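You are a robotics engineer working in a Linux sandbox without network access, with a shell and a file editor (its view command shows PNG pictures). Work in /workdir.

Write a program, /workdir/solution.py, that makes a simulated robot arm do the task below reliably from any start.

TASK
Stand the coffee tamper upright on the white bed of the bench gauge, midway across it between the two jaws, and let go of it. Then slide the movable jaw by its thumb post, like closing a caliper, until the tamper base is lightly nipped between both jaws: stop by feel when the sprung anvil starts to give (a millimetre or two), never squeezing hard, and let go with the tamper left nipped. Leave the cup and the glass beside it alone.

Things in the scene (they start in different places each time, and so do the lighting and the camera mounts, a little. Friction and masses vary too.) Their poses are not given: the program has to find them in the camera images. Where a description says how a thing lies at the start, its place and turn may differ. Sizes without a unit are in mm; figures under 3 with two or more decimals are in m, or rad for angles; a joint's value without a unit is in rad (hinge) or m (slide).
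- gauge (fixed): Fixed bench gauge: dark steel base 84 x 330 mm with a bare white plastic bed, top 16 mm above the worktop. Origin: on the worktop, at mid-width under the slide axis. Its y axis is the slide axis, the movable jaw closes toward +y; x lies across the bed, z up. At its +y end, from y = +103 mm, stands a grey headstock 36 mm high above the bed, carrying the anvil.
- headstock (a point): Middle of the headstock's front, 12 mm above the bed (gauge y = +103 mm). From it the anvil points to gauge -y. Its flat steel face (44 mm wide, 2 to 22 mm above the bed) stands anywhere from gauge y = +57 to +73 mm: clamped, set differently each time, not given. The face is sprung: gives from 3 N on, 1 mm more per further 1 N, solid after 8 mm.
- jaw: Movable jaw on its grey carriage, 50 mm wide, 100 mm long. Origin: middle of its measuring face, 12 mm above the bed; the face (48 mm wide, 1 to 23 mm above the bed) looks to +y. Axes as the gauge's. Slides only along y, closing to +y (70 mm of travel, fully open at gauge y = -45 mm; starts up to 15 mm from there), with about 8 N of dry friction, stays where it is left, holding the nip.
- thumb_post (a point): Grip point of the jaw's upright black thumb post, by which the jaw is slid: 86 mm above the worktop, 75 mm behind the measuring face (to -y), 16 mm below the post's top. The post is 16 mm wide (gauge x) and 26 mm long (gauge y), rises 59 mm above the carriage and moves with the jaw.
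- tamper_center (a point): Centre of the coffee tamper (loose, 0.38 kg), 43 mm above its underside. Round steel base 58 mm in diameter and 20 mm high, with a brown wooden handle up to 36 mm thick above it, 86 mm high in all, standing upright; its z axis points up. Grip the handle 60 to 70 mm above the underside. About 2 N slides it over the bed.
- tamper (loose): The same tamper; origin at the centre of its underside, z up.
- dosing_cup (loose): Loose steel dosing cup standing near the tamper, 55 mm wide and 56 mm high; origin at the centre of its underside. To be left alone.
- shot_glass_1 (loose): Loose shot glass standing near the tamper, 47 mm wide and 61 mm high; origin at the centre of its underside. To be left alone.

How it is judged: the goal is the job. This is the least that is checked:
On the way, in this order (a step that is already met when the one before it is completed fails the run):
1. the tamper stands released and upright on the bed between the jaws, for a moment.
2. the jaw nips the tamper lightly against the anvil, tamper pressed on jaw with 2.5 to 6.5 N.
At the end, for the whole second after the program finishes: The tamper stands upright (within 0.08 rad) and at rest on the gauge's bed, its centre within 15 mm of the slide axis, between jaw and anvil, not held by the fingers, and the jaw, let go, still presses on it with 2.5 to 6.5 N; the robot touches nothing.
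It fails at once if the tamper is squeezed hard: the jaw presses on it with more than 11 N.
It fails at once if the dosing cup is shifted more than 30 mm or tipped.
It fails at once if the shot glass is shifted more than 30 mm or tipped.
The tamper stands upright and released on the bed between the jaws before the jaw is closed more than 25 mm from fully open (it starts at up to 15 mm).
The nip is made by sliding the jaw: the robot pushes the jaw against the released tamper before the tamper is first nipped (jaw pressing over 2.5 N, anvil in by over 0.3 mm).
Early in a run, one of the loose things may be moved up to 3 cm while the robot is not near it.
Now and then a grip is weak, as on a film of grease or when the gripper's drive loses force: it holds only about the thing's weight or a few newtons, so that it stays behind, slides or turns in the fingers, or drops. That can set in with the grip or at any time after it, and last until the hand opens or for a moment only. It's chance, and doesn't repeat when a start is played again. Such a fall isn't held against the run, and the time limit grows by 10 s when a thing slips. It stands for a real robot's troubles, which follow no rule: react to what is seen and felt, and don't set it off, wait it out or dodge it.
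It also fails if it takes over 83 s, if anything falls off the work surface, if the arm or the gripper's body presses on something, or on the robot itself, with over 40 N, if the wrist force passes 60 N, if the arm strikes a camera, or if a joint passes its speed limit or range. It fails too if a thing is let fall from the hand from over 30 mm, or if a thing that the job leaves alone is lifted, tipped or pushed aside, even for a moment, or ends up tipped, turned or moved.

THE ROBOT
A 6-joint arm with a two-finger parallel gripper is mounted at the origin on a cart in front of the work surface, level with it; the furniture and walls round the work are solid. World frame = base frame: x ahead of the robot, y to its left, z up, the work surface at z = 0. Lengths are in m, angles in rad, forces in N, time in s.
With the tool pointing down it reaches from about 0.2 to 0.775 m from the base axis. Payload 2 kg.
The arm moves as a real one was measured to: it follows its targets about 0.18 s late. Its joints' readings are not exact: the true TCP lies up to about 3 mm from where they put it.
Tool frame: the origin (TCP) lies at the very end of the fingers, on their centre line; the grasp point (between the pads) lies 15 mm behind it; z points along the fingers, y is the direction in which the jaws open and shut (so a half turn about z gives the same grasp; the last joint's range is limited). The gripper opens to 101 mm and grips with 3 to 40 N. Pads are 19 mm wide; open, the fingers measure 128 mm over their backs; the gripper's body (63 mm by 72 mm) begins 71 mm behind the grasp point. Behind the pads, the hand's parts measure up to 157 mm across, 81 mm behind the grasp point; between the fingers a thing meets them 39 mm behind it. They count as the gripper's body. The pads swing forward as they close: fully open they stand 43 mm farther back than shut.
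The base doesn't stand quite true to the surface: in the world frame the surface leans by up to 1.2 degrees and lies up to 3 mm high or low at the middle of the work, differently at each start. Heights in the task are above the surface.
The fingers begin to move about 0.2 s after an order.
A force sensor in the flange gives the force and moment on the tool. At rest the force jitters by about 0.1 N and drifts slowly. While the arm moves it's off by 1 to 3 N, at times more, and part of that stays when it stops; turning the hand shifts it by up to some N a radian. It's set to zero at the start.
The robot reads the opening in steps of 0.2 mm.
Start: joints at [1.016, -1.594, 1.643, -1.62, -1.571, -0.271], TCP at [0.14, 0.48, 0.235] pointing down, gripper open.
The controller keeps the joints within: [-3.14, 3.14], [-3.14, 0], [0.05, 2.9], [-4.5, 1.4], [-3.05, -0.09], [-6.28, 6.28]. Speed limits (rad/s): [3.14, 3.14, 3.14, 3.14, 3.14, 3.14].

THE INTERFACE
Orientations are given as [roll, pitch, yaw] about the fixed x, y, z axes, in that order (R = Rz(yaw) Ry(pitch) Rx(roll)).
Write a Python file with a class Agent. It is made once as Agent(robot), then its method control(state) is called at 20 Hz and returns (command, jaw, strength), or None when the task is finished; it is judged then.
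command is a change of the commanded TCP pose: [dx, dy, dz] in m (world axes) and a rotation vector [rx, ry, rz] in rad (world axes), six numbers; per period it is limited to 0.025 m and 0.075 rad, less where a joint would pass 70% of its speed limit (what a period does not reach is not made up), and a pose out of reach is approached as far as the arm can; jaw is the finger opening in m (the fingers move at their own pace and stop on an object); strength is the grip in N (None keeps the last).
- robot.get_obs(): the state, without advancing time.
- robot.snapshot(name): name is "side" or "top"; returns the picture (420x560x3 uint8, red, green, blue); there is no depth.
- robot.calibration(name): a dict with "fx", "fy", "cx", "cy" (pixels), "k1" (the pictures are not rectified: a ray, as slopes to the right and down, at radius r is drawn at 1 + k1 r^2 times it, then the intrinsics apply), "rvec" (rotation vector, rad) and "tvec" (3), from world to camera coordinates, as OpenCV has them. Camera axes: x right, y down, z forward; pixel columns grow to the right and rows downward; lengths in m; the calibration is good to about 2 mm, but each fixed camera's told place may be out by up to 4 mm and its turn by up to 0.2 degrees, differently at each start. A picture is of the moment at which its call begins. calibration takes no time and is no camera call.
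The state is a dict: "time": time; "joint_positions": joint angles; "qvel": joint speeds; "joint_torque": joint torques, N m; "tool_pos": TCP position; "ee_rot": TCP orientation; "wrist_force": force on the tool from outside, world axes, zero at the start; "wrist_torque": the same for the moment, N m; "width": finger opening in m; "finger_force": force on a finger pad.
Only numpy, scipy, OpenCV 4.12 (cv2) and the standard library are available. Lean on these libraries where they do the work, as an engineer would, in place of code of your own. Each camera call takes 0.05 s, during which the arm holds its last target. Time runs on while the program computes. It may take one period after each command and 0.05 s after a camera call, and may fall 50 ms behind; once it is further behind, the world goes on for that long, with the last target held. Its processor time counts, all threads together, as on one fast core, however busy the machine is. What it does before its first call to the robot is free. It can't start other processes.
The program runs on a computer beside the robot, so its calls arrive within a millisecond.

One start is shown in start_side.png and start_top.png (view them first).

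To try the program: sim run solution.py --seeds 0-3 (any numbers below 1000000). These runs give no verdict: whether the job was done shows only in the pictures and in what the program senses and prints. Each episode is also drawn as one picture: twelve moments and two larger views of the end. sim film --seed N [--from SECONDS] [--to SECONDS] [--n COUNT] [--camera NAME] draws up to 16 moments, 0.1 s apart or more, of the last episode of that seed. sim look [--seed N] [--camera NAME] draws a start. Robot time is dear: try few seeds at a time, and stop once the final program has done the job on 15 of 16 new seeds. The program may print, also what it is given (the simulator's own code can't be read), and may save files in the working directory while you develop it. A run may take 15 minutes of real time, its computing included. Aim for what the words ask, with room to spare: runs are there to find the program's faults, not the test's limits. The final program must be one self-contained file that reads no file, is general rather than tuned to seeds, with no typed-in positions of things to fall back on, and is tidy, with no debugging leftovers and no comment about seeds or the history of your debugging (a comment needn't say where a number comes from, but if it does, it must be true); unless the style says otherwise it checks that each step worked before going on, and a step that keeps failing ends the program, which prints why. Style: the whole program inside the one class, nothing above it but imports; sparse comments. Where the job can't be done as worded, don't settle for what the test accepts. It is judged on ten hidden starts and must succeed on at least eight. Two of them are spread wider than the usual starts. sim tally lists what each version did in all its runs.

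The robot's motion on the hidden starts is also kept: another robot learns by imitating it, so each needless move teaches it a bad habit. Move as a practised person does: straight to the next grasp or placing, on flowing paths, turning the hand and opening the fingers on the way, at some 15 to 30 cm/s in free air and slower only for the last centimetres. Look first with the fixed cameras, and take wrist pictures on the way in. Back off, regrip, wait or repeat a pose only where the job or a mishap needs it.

View /workdir/start_side.png

View /workdir/start_top.png

```bash
cd /workdir; ls -la; sim --help; sim run --help; sim look --help; sim film --help; nproc; python3 -c "import cv2,scipy;print(cv2.__version__,scipy.__version__)"
```

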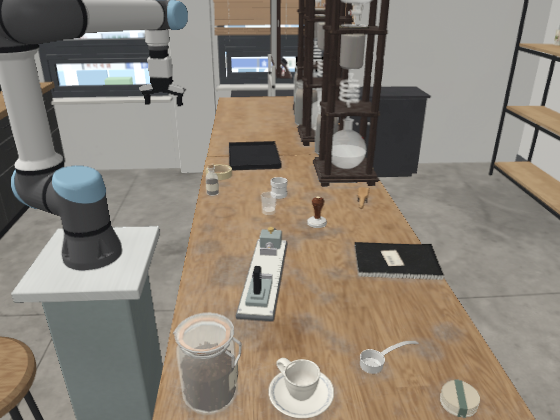

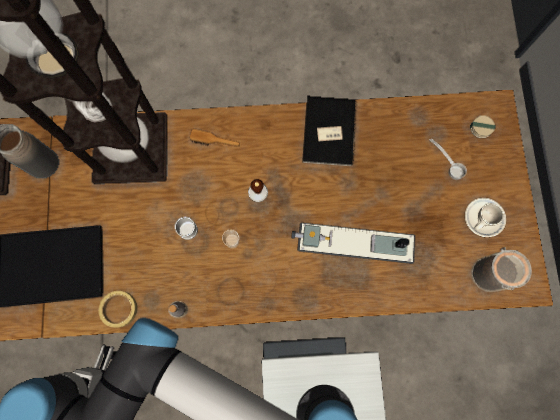

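```text
total 656
drwxr-xr-x  3 agent agent   4096 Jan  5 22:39 .
drwxr-xr-x 23 root  root    4096 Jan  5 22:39 ..
drwxr-xr-x  2 agent agent   4096 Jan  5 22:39 pics
-rw-r--r--  1 agent agent 284295 Jan  1  1970 start_side.png
-rw-r--r--  1 agent agent 369880 Jan  1  1970 start_top.png
usage: sim [-h] {run,look,film,tally} ...

positional arguments:
  {run,look,film,tally}

options:
  -h, --help            show this help message and exit
usage: sim run [-h] [--seeds SEEDS] [--film] program

positional arguments:
  program

options:
  -h, --help     show this help message and exit
  --seeds SEEDS
  --film
usage: sim look [-h] [--seed SEED] [--camera CAMERA]

options:
  -h, --help       show this help message and exit
  --seed SEED
  --camera CAMERA
usage: sim film [-h] [--seed SEED] [--from START] [--to STOP] [--n N]
                [--camera CAMERA]

options:
  -h, --help       show this help message and exit
  --seed SEED
  --from START
  --to STOP
  --n N
  --camera CAMERA
4
4.12.0 1.16.1
```

```bash
cd /workdir; ls -la . pics; sim tally; for s in 0 1 2; do sim look --seed $s; done; sim look --seed 3 --camera top; ls pics
```

```text
.:
total 656
drwxr-xr-x  3 agent agent   4096 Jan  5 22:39 .
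drwxr-xr-x 23 root  root    4096 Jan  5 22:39 ..
drwxr-xr-x  2 agent agent   4096 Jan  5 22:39 pics
-rw-r--r--  1 agent agent 284295 Jan  1  1970 start_side.png
-rw-r--r--  1 agent agent 369880 Jan  1  1970 start_top.png

pics:
total 8
drwxr-xr-x 2 agent agent 4096 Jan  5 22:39 .
drwxr-xr-x 3 agent agent 4096 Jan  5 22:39 ..
no runs yet
picture: /workdir/pics/look_1.png
picture: /workdir/pics/look_2.png
picture: /workdir/pics/look_3.png
picture: /workdir/pics/look_4.png
look_1.png
look_2.png
look_3.png
look_4.png
```

View /workdir/pics/look_1.png

View /workdir/pics/look_4.png

```bash
cd /workdir; python3 -c "
import cv2
for i in range(1,5): print(cv2.imread(f'pics/look_{i}.png').shape)"
```

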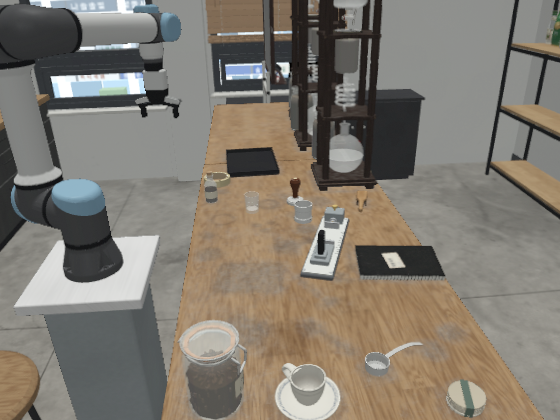

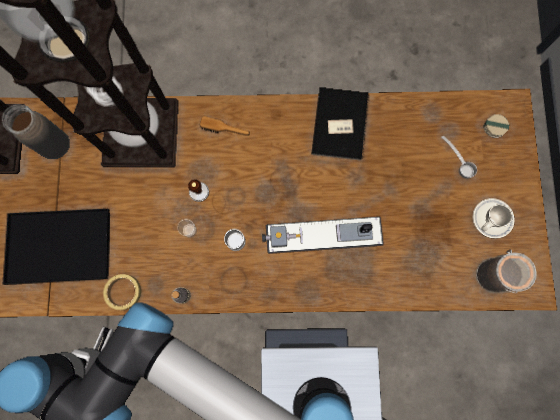

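```text
(420, 560, 3)
(420, 560, 3)
(420, 560, 3)
(420, 560, 3)
```

```bash
cd /workdir; mkdir -p data; cat > cap.py <<'E'
import numpy as np, pickle, time, os
class Agent:
    def __init__(s, robot): s.r=robot
    def control(s, st):
        d={n:(s.r.snapshot(n), s.r.calibration(n)) for n in ('top','side')}
        d['top2']=s.r.snapshot('top')
        d['st']=st
        f='data/c_%d.pkl'%(int(abs(d['top'][1]['tvec'][0])*1e8)%100000)
        pickle.dump(d,open(f,'wb'))
        print(f, st, d['top'][1], d['side'][1])
        return None
E
time sim run cap.py --seeds 0-7 | cut -c1-1800; ls data
```

```text
seed 0: ran (1.45 s)
  peaks (forces smoothed over 0.04 s; joint_speed as a share of its limit): {'wrist_N': 0.03, 'joint_speed': 0.0}
  printed:
    data/c_57507.pkl {'time': 0.0, 'joint_positions': array([ 1.015692, -1.5939  ,  1.643412, -1.6203  , -1.5708  , -0.27132 ]), 'qvel': array([ 0.00126973, -0.00076196, -0.00403114, -0.00047798, -0.00345566,
           -0.00019183]), 'joint_torque': array([ 1.75238549e-02, -2.19469584e+01, -2.24845368e+01, -2.40183784e+00,
           -2.49301684e-02,  6.55225494e-03]), 'tool_pos': array([0.13999234, 0.47999105, 0.23498797]), 'ee_rot': array([3.14159135e+00, 9.00661524e-06, 1.28701200e+00]), 'wrist_force': array([0., 0., 0.]), 'wrist_torque': array([-3.16337642e-05, -4.45097168e-04,  2.69243906e-04]), 'finger_force': 0.0, 'width': 0.10089000000000001} {'fx': 486.29317328398236, 'fy': 486.29317328398236, 'cx': 279.580097955774, 'cy': 213.25445037771362, 'k1': 0.054646912460537767, 'rvec': array([ 2.10175112, -2.11011882,  0.21286743]), 'tvec': array([0.11157507, 0.53236335, 1.28305809])} {'fx': 469.40794641478976, 'fy': 469.40794641478976, 'cx': 282.2267545930911, 'cy': 213.43958507992184, 'k1': -0.05473263744365366, 'rvec': array([ 2.01439174, -0.10562287,  0.03680002]), 'tvec': array([-0.49850307,  0.14226325,  1.23097126])}
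seed 1: ran (1.45 s)
  peaks (forces smoothed over 0.04 s; joint_speed as a share of its limit): {'wrist_N': 0.02, 'joint_speed': 0.0}
  printed:
    data/c_66682.pkl {'time': 0.0, 'joint_positions': array([ 1.015704, -1.5939  ,  1.6434  , -1.6203  , -1.5708  , -0.271296]), 'qvel': array([-0.00013955,  0.00073074, -0.00194925, -0.00066786,  0.00288267,
            0.00227403]), 'joint_torque': array([-4.41961224e-01, -2.11758910e+01, -2.25269275e+01, -2.43146068e+00,
           -1.96049261e-02,  1.50451910e-02]), 'tool_pos': array([0.13998881, 0.47999633, 0.23499387]), 'ee_rot': array([ 3.14158813e+00, -2.55450898e-06,  1.28700000e+00]), 'wrist_force': array([0., 0., 0.]), 'wrist_torque': array([0.00515893, 0.00343909, 0.00194394]), 'finger_force': 0.0, 'width': 0.10089000000000001} {'fx': 486.29317328398236, 'fy': 486.29317328398236, 'cx': 279.580097955774, 'cy': 213.25445037771362, 'k1': 0.054646912460537767, 'rvec': array([ 2.11617288, -2.15561299,  0.19028379]), 'tvec': array([0.09966683, 0.50201486, 1.29973966])} {'fx': 469.40794641478976, 'fy': 469.40794641478976, 'cx': 282.2267545930911, 'cy': 213.43958507992184, 'k1': -0.05473263744365366, 'rvec': array([ 2.06057364, -0.09169163,  0.01822958]), 'tvec': array([-0.50264166,  0.1228482 ,  1.2489877 ])}
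seed 2: ran (1.45 s)
  peaks (forces smoothed over 0.04 s; joint_speed as a share of its limit): {'wrist_N': 0.02, 'joint_speed': 0.0}
  printed:
    data/c_33110.pkl {'time': 0.0, 'joint_positions': array([ 1.015716, -1.5939  ,  1.643412, -1.6203  , -1.570812, -0.271284]), 'qvel': array([-0.00075055, -0.00108612,  0.00174221,  0.00051119,  0.00192143,
           -0.00205911]), 'joint_torque': array([ 1.28372019e-01, -2.21656478e+01, -2.24718444e+01, -2.39416613e+00,
           -2.02558368e-02, -1.16083049e-02]), 'tool_pos': array([0.13998422, 0.4799923 , 0.23498797]), 'ee_rot': array([3.14157978e+00, 1.22221925e-05, 1.28700000e+00]), 'wrist_force': array([0., 0., 0.]), 'wrist_torque': array([-7.91954175e-05,  7.49479713e-04,  5.65177744e-04]), 'finger_force': 0.0, 'width': 0.10089000000000001} {'fx': 486.29317328398236, 'fy': 486.29317328398236, 'cx': 279.580097955774, 'cy': 213.25445037771362, 'k1': 0.054646912460537767, 'rvec': array([ 2.07533266, -2.13075952,  0.20032506]), 'tvec': array([0.11033111, 0.51287833, 1.30642185])} {'fx': 469.40794641478976, 'fy': 469.40794641478976, 'cx': 282.2267545930911, 'cy': 213.43958507992184, 'k1': -0.05473263744365366, 'rvec': array([ 2.00833087, -0.09197966,  0.03883613]), 'tvec': array([-0.51361052,  0.15475862,  1.23840382])}
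seed 3: ran (1.45 s)
  peaks (forces smoothed over 0.04 s; joint_speed as a share of its limit): {'wrist_N': 0.02, 'joint_speed': 0.0}
  printed:
    data/c_74084.pkl {'time': 0.0, 'joint_positions': array([ 1.015704, -1.5939  ,  1.6434  , -1.6203  , -1.570788, -0.271296]), 'qvel': array([-0.00121931,  0.00152391,  0.00127311,  0.00067363, -0.00030429,
           -0.00165001]), 'joint_torque': array([ 5.34457804e-01, -2.22562624e+01, -2.24686514e+01, -2.37312938e+00,
            1.86934211e-02, -2.29307191e-03]), 'tool_pos': array([0.13998541, 0.47999844, 0.23499387]), 'ee_rot': array([-3.14158562e+00, -5.77027209e-06,  1.28700000e+00]), 'wrist_force': array([0., 0., 0.]), 'wrist_torque': array([-0.00406134,  0.00063612,  0.00309606]), 'finger_force': 0.0, 'width': 0.10089000000000001} {'fx': 486.29317328398236, 'fy': 486.29317328398236, 'cx': 279.580097955774, 'cy': 213.25445037771362, 'k1': 0.054646912460537767, 'rvec': array([ 2.08966101, -2.11803752,  0.21383322]), 'tvec': array([0.10574084, 0.51147822, 1.29526425])} {'fx': 469.40794641478976, 'fy': 469.40794641478976, 'cx': 282.2267545930911, 'cy': 213.43958507992184, 'k1': -0.05473263744365366, 'rvec': array([ 2.03379566, -0.05278906,  0.09488134]), 'tvec': array([-0.5146747 ,  0.10049255,  1.23170852])}
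seed 4: ran (1.45 s)
  peaks (forces smoothed over 0.04 s; joint_speed as a share of its limit): {'wrist_N': 0.02, 'joint_speed': 0.0}
  printed:
    data/c_77907.pkl {'time': 0.0, 'joint_positions': array([ 1.015704, -1.5939  ,  1.6434  , -1.620288, -1.5708  , -0.271296]), 'qvel': array([-0.00042144,  0.00072816, -0.00090997, -0.00152541, -0.00118825,
            0.00056504]), 'joint_torque': array([-3.23960402e-01, -2.12226883e+01, -2.25397077e+01, -2.42736838e+00,
           -4.11850002e-02, -8.81342889e-03]), 'tool_pos': array([0.1399867 , 0.47999293, 0.23499267]), 'ee_rot': array([3.14159135e+00, 9.00658386e-06, 1.28700000e+00]), 'wrist_force': array([0., 0., 0.]), 'wrist_torque': array([ 0.00072045, -0.00134748,  0.00630555]), 'finger_force': 0.0, 'width': 0.10089000000000001} {'fx': 486.29317328398236, 'fy': 486.29317328398236, 'cx': 279.580097955774, 'cy': 213.25445037771362, 'k1': 0.054646912460537767, 'rvec': array([ 2.04063767, -2.19025068,  0.22009508]), 'tvec': array([0.12777907, 0.53267012, 1.28338268])} {'fx': 469.40794641478976, 'fy': 469.40794641478976, 'cx': 282.2267545930911, 'cy': 213.43958507992184, 'k1': -0.05473263744365366, 'rvec': array([ 2.04609961, -0.07588042,  0.05896842]), 'tvec': array([-0.52025038,  0.13514573,  1.23642621])}
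seed 5: ran (1.45 s)
  peaks (forces smoothed over 0.04 s; joint_speed as a share of its limit): {'wrist_N': 0.03, 'joint_speed': 0.0}
  printed:
    data/c_58822.pkl {'time': 0.0, 'joint_positions': array([ 1.015704, -1.5939  ,  1.6434  , -1.620312, -1.5708  , -0.271308]), 'qvel': array([ 0.00075618,  0.00301888, -0.00134947, -0.0025758 ,  0.00093374,
           -0.00012189]), 'joint_torque': array([ 3.06358512e-02, -2.22391752e+01, -2.24887852e+01, -2.37899258e+00,
           -4.77662132e-02,  7.48404929e-03]), 'tool_pos': array([0.13999092, 0.47999973, 0.23499507]), 'ee_rot': array([ 3.14158491e+00, -1.41155089e-05,  1.28701200e+00]), 'wrist_force': array([0., 0., 0.]), 'wrist_torque': array([-0.0060684 , -0.00213432, -0.00051772]), 'finger_force': 0.0, 'width': 0.10089000000000001} {'fx': 486.29317328398236, 'fy': 486.29317328398236, 'cx': 279.580097955774, 'cy': 213.25445037771362, 'k1': 0.054646912460537767, 'rvec': array([ 2.05828805, -2.13772409,  0.21273229]), 'tvec': array([0.11358823, 0.52099739, 1.304737  ])} {'fx': 469.40794641478976, 'fy': 469.40794641478976, 'cx': 282.2267545930911, 'cy': 213.43958507992184, 'k1': -0.05473263744365366, 'rvec': array([ 2.00841924, -0.07675563,  0.01936357]), 'tvec': array([-0.49993927,  0.13869276,  1.24628696])}
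seed 6: ran (1.45 s)
  peaks (forces smoothed over 0.04 s; joint_speed as a share of its limit): {'wrist_N': 0.02, 'joint_speed': 0.0}
  printed:
    data/c_85753.pkl {'time': 0.0, 'joint_positions': array([ 1.015692, -1.5939  ,  1.6434  , -1.6203  , -1.570812, -0.271296]), 'qvel': array([-0.00145923,  0.00242996,  0.0005832 , -0.0015253 , -0.00025802,
            0.00080028]), 'joint_torque': array([-3.80751792e-01, -2.14187701e+01, -2.25231680e+01, -2.40400444e+00,
           -2.13130196e-02,  7.23081449e-03]), 'tool_pos': array([0.13999797, 0.47999254, 0.23499387]), 'ee_rot': array([3.14157657e+00, 6.61254135e-07, 1.28698800e+00]), 'wrist_force': array([0., 0., 0.]), 'wrist_torque': array([ 0.00075058, -0.00406107,  0.00280026]), 'finger_force': 0.0, 'width': 0.10089000000000001} {'fx': 486.29317328398236, 'fy': 486.29317328398236, 'cx': 279.580097955774, 'cy': 213.25445037771362, 'k1': 0.054646912460537767, 'rvec': array([ 2.18278919, -2.05834391,  0.19511044]), 'tvec': array([0.05985754, 0.51544358, 1.31873876])} {'fx': 469.40794641478976, 'fy': 469.40794641478976, 'cx': 282.2267545930911, 'cy': 213.43958507992184, 'k1': -0.05473263744365366, 'rvec': array([ 2.03382614, -0.08785968,  0.04037289]), 'tvec': array([-0.50695181,  0.1414873 ,  1.25267236])}
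seed 7: ran (1.45 s)
  peaks (forces smoothed over 0.04 s; joint_speed as a share of its limit): {'wrist_N': 0.02, 'joint_speed': 0.0}
  printed:
    data/c_33206.pkl {'time': 0.0, 'joint_positions': array([ 1.015692, -1.5939  ,  1.6434  , -1.620312, -1.5708  , -0.271308]), 'qvel': array([-1.31257000e-03,  2.84012212e-04, -8.77315878e-05,  3.17615049e-04,
            2.50248675e-03, -1.76466930e-03]), 'joint_torque': array([  0.28816785, -22.37161445, -22.47097501,  -2.34847856,
            -0.02625164,  -0.02255293]), 'tool_pos': array([0.13999668, 0.47999805, 0.23499507]), 'ee_rot': array([ 3.14158491e+00, -1.41155089e-05,  1.28700000e+00]), 'wrist_force': array([0., 0., 0.]), 'wrist_torque': array([ 0.00478567, -0.00166808, -0.00441863]), 'finger_force': 0.0, 'width': 0.10089000000000001} {'fx': 486.29317328398236, 'fy': 486.29317328398236, 'cx': 279.580097955774, 'cy': 213.25445037771362, 'k1': 0.054646912460537767, 'rvec': array([ 2.10570311, -2.13603352,  0.22610352]), 'tvec': array([0.08033206, 0.50694743, 1.28088894])} {'fx': 469.40794641478976, 'fy': 469.40794641478976, 'cx': 282.2267545930911, 'cy': 213.43958507992184, 'k1': -0.05473263744365366, 'rvec': array([ 1.99606852, -0.05276211,  0.07231715]), 'tvec': array([-0.50432704,  0.11686669,  1.24234071])}
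8 run
c_33110.pkl
c_33206.pkl
c_57507.pkl
c_58822.pkl
c_66682.pkl
c_74084.pkl
c_77907.pkl
c_85753.pkl

real	0m8.528s
user	0m0.028s
sys	0m0.026s
```

```bash
cd /workdir; i=0; for n in 57507 66682 33110 74084 77907 58822 85753 33206; do mv data/c_$n.pkl data/s$i.pkl; i=$((i+1)); done
cat > util.py <<'E'
import numpy as np, cv2, pickle
def load(i): return pickle.load(open(f'data/s{i}.pkl','rb'))
def proj(c,P):
    R=cv2.Rodrigues(c['rvec'])[0]; q=np.asarray(P,float)@R.T+c['tvec']; s=q[...,:2]/q[...,2:]
    s=s*(1+c['k1']*(s**2).sum(-1,keepdims=True)); return s*[c['fx'],c['fy']]+[c['cx'],c['cy']]
def ortho(im,c,xs,ys,z):
    X,Y=np.meshgrid(xs,ys,indexing='ij'); uv=proj(c,np.stack([X,Y,0*X+z],-1)).astype('f4')
    return cv2.remap(im,uv[...,0],uv[...,1],cv2.INTER_CUBIC)
E
python3 -c "
from util import *
o=[]
for i in range(8):
    d=load(i); im,c=d['top']
    o.append(ortho(im,c,np.arange(.8,.25,-.00125),np.arange(.5,-.45,-.00125),.016))
    for n in ('top','side'):
        c=d[n][1]; print(n,(-cv2.Rodrigues(c['rvec'])[0].T@c['tvec']).round(3),end=' ')
    print((im.astype(float)-d['top2']).std())
cv2.imwrite('pics/o.png',np.vstack([np.hstack(o[i:i+2]) for i in range(0,8,2)])[...,::-1])
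"
```

View /workdir/pics/o.png

```text
top [0.252 0.097 1.367] side [ 0.414 -1.091  0.649] 2.437089644253416
top [0.277 0.103 1.365] side [ 0.443 -1.078  0.685] 2.514506449050903
top [0.234 0.075 1.386] side [ 0.434 -1.094  0.66 ] 2.469239026581946
top [0.227 0.086 1.375] side [ 0.401 -1.092  0.662] 2.465122412465639
top [0.271 0.105 1.365] side [ 0.43  -1.075  0.692] 2.5331665492896254
top [0.229 0.077 1.389] side [ 0.445 -1.099  0.645] 2.515320196669177
top [0.257 0.077 1.392] side [ 0.427 -1.094  0.683] 2.50737152141304
top [0.243 0.09  1.355] side [ 0.41  -1.115  0.633] 2.5275355383535767
```

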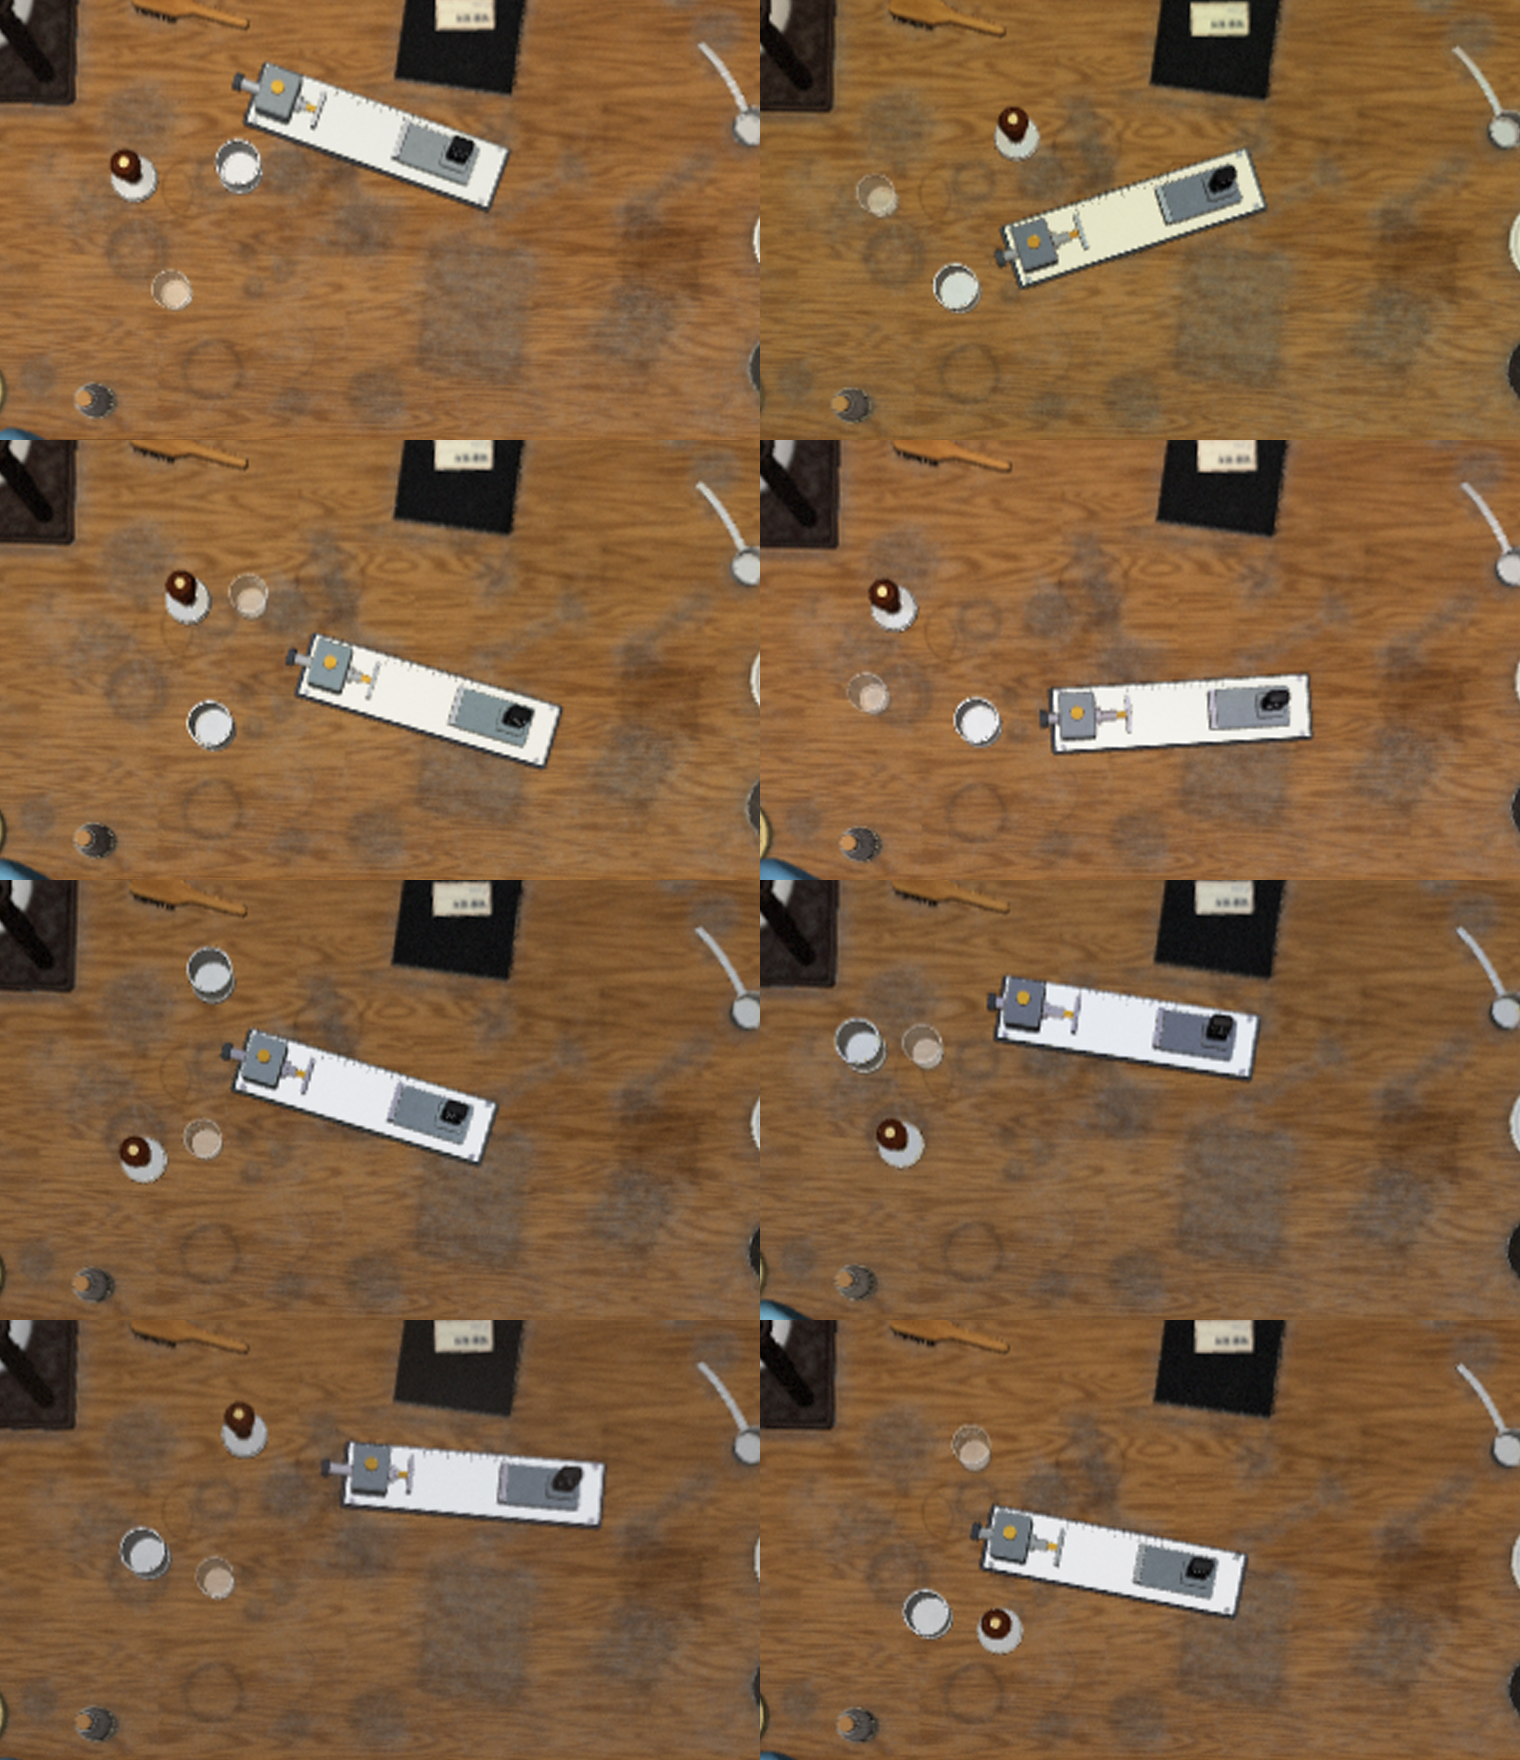

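```bash
cd /workdir; cat > z.py <<'E'
from util import *
T=[(133,178),(257,137),(187,161),(133,167),(143,279),(141,264),(244,115),(239,311)]
G=[(377,136),(374,218),(428,260),(420,273),(365,216),(367,147),(473,163),(354,241)]
w=lambda p:np.array([.8-p[1]*.00125,.5-p[0]*.00125,.03])
def crop(d,n,P,a,b,k):
    im,c=d[n]; u=proj(c,P).round().astype(int)
    return cv2.resize(im[u[1]-b:u[1]+b,u[0]-a:u[0]+a],None,fx=k,fy=k,interpolation=cv2.INTER_NEAREST)
if __name__=='__main__':
  r=[np.hstack([crop(load(i),n,w(T[i])+[0,0,.01],16,22,6) for i in range(8)]) for n in ('top','side')]
  r.append(np.hstack([crop(load(i),'side',w(G[i]),32,48,6) for i in range(4)]))
  r.append(np.hstack([crop(load(i),'top',w(G[i]),64,30,6) for i in (3,5)]))
  cv2.imwrite('pics/o.png',np.vstack(r)[...,::-1])
E
python3 z.py
```

View /workdir/pics/o.png

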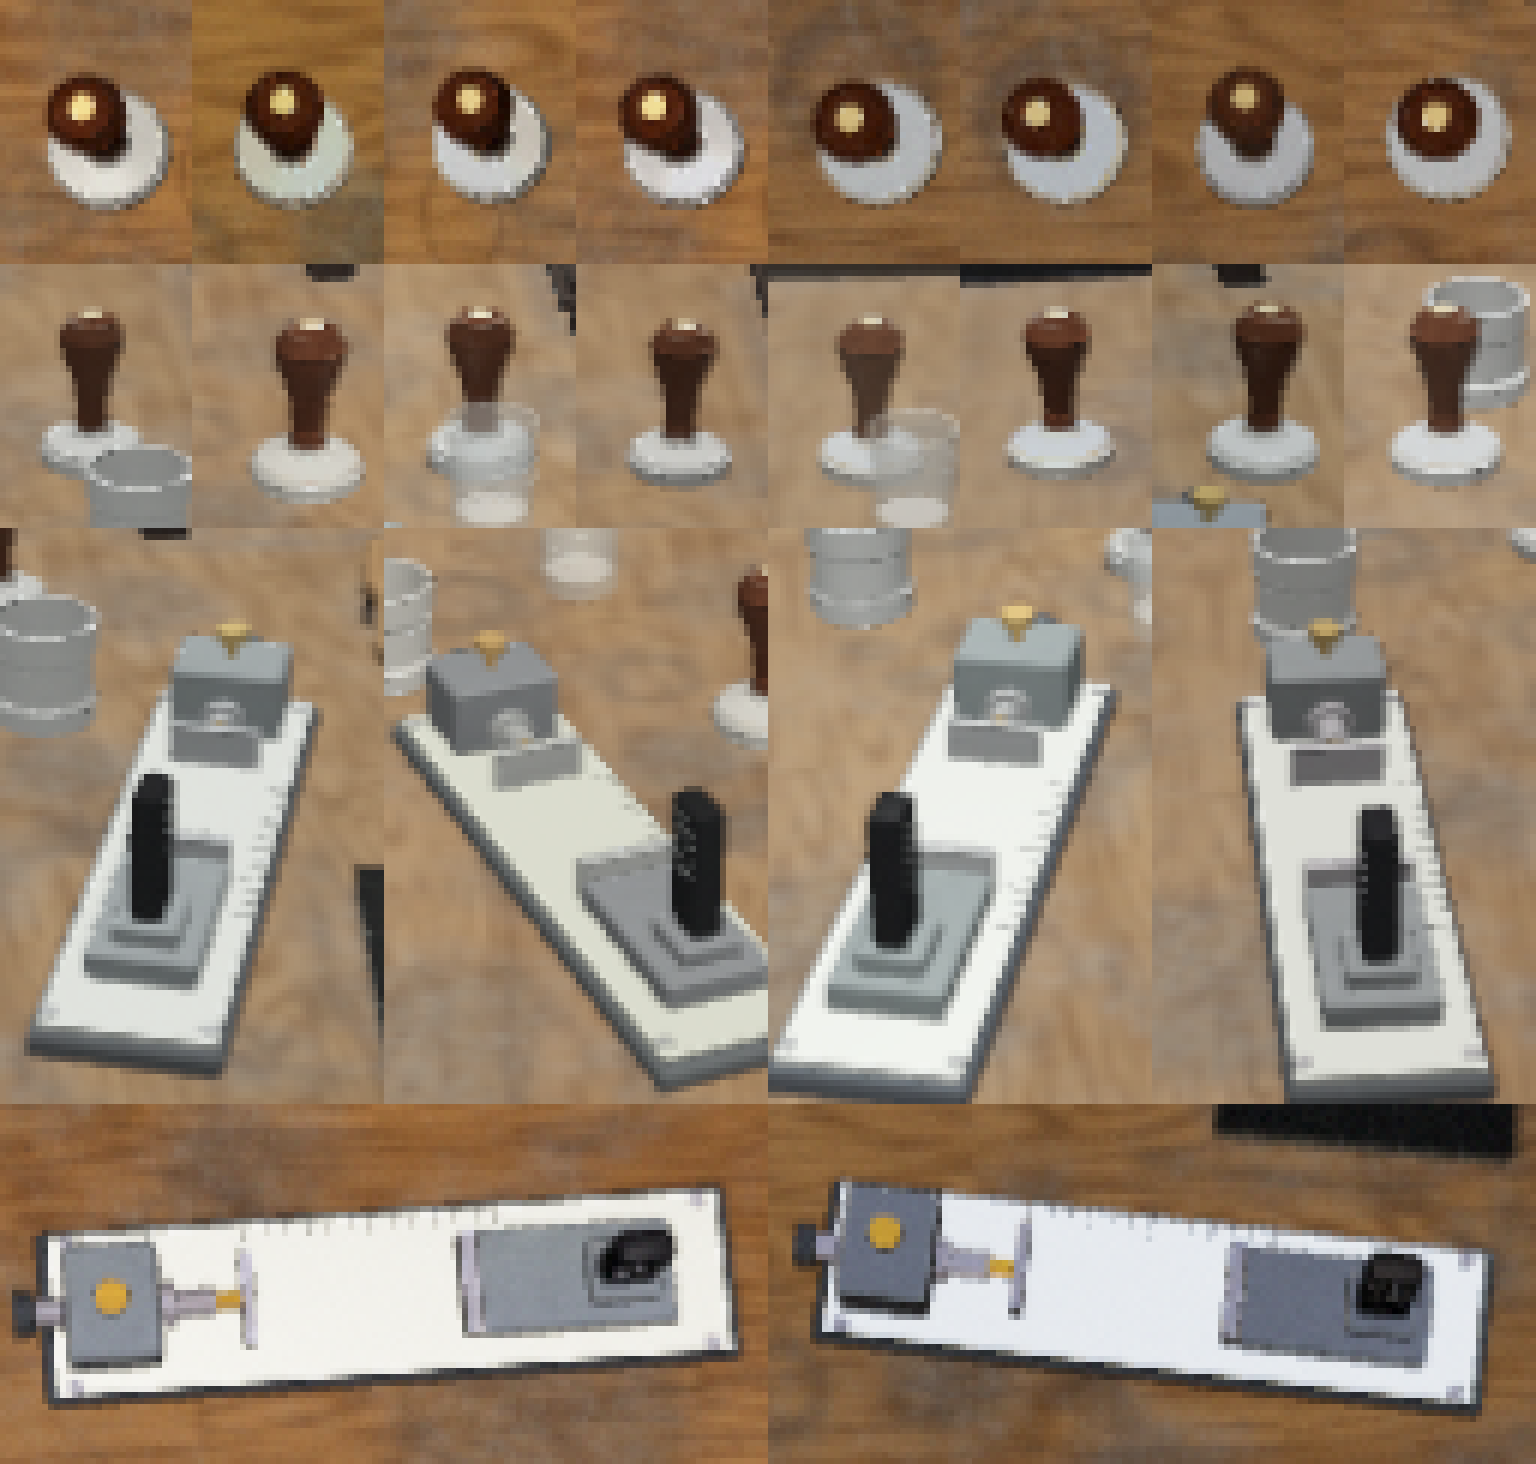

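```bash
cd /workdir; cat > p1.py <<'E'
from util import *
from scipy import ndimage as ni
def patch(v,o,yaw,xs,ys,z):
    im,c=v; X,Y=np.meshgrid(xs,ys,indexing='ij'); cs,sn=np.cos(yaw),np.sin(yaw)
    uv=proj(c,np.stack([o[0]+cs*X-sn*Y,o[1]+sn*X+cs*Y,0*X+z],-1)).astype('f4')
    return cv2.remap(im.astype('f4'),uv[...,0],uv[...,1],cv2.INTER_LINEAR)
out=[]
for i in range(8):
    d=load(i); xs=np.arange(.2,.85,.002); ys=np.arange(-.6,.6,.002)
    o=patch(d['top'],(0,0),0,xs,ys,.016); m=o.min(2); w=np.percentile(m,99.3)
    cs,_=cv2.findContours((m>.75*w).astype('u1'),cv2.RETR_EXTERNAL,cv2.CHAIN_APPROX_SIMPLE)
    r=cv2.minAreaRect(max(cs,key=cv2.contourArea)); b=cv2.boxPoints(r)[:,::-1]*.002+[xs[0],ys[0]]
    e=max(b[1]-b[0],b[2]-b[1],key=np.linalg.norm); e*=np.sign(e[1]); yaw=np.arctan2(-e[0],e[1]); c=b.mean(0)
    print(i,w,np.array(r[1])*2,c,yaw)
    out.append(np.hstack([patch(d[n],c,yaw,np.arange(.055,-.055,-.0005),np.arange(.19,-.19,-.0005),.016) for n in('top','side')]))
o=np.vstack(out).astype('u1')
for k in range(0,38): o[::8,k*20]=(255,0,0) if (k-19)%5==0 else (0,0,255)
cv2.imwrite('pics/o.png',o[...,::-1])
E
python3 p1.py
```

View /workdir/pics/o.png

```text
0 226.52344 [317.47052002  75.81972504] [0.63150289 0.0290289 ] -0.34396912631854515
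1 199.84375 [ 75.89169312 317.05490112] [0.52888569 0.03308065] 0.3129012120980459
2 230.5625 [316.83511353  75.59483337] [ 0.47528325 -0.03613816] -0.2889752893699348
3 235.0 [ 75.83145905 316.29266357] [ 0.45932161 -0.02611937] 0.054739848356539646
4 230.75102 [316.21484375  75.42268372] [0.53060412 0.0440488 ] -0.29473010198854876
5 230.03125 [316.40054321  75.09390259] [0.61737138 0.04100633] -0.15612648128943482
6 222.73633 [317.41461182  75.40078735] [ 0.59587715 -0.09167261] -0.088376708010528
7 231.64062 [316.51968384  75.85281372] [0.49931344 0.05766284] -0.19297085298339256
```

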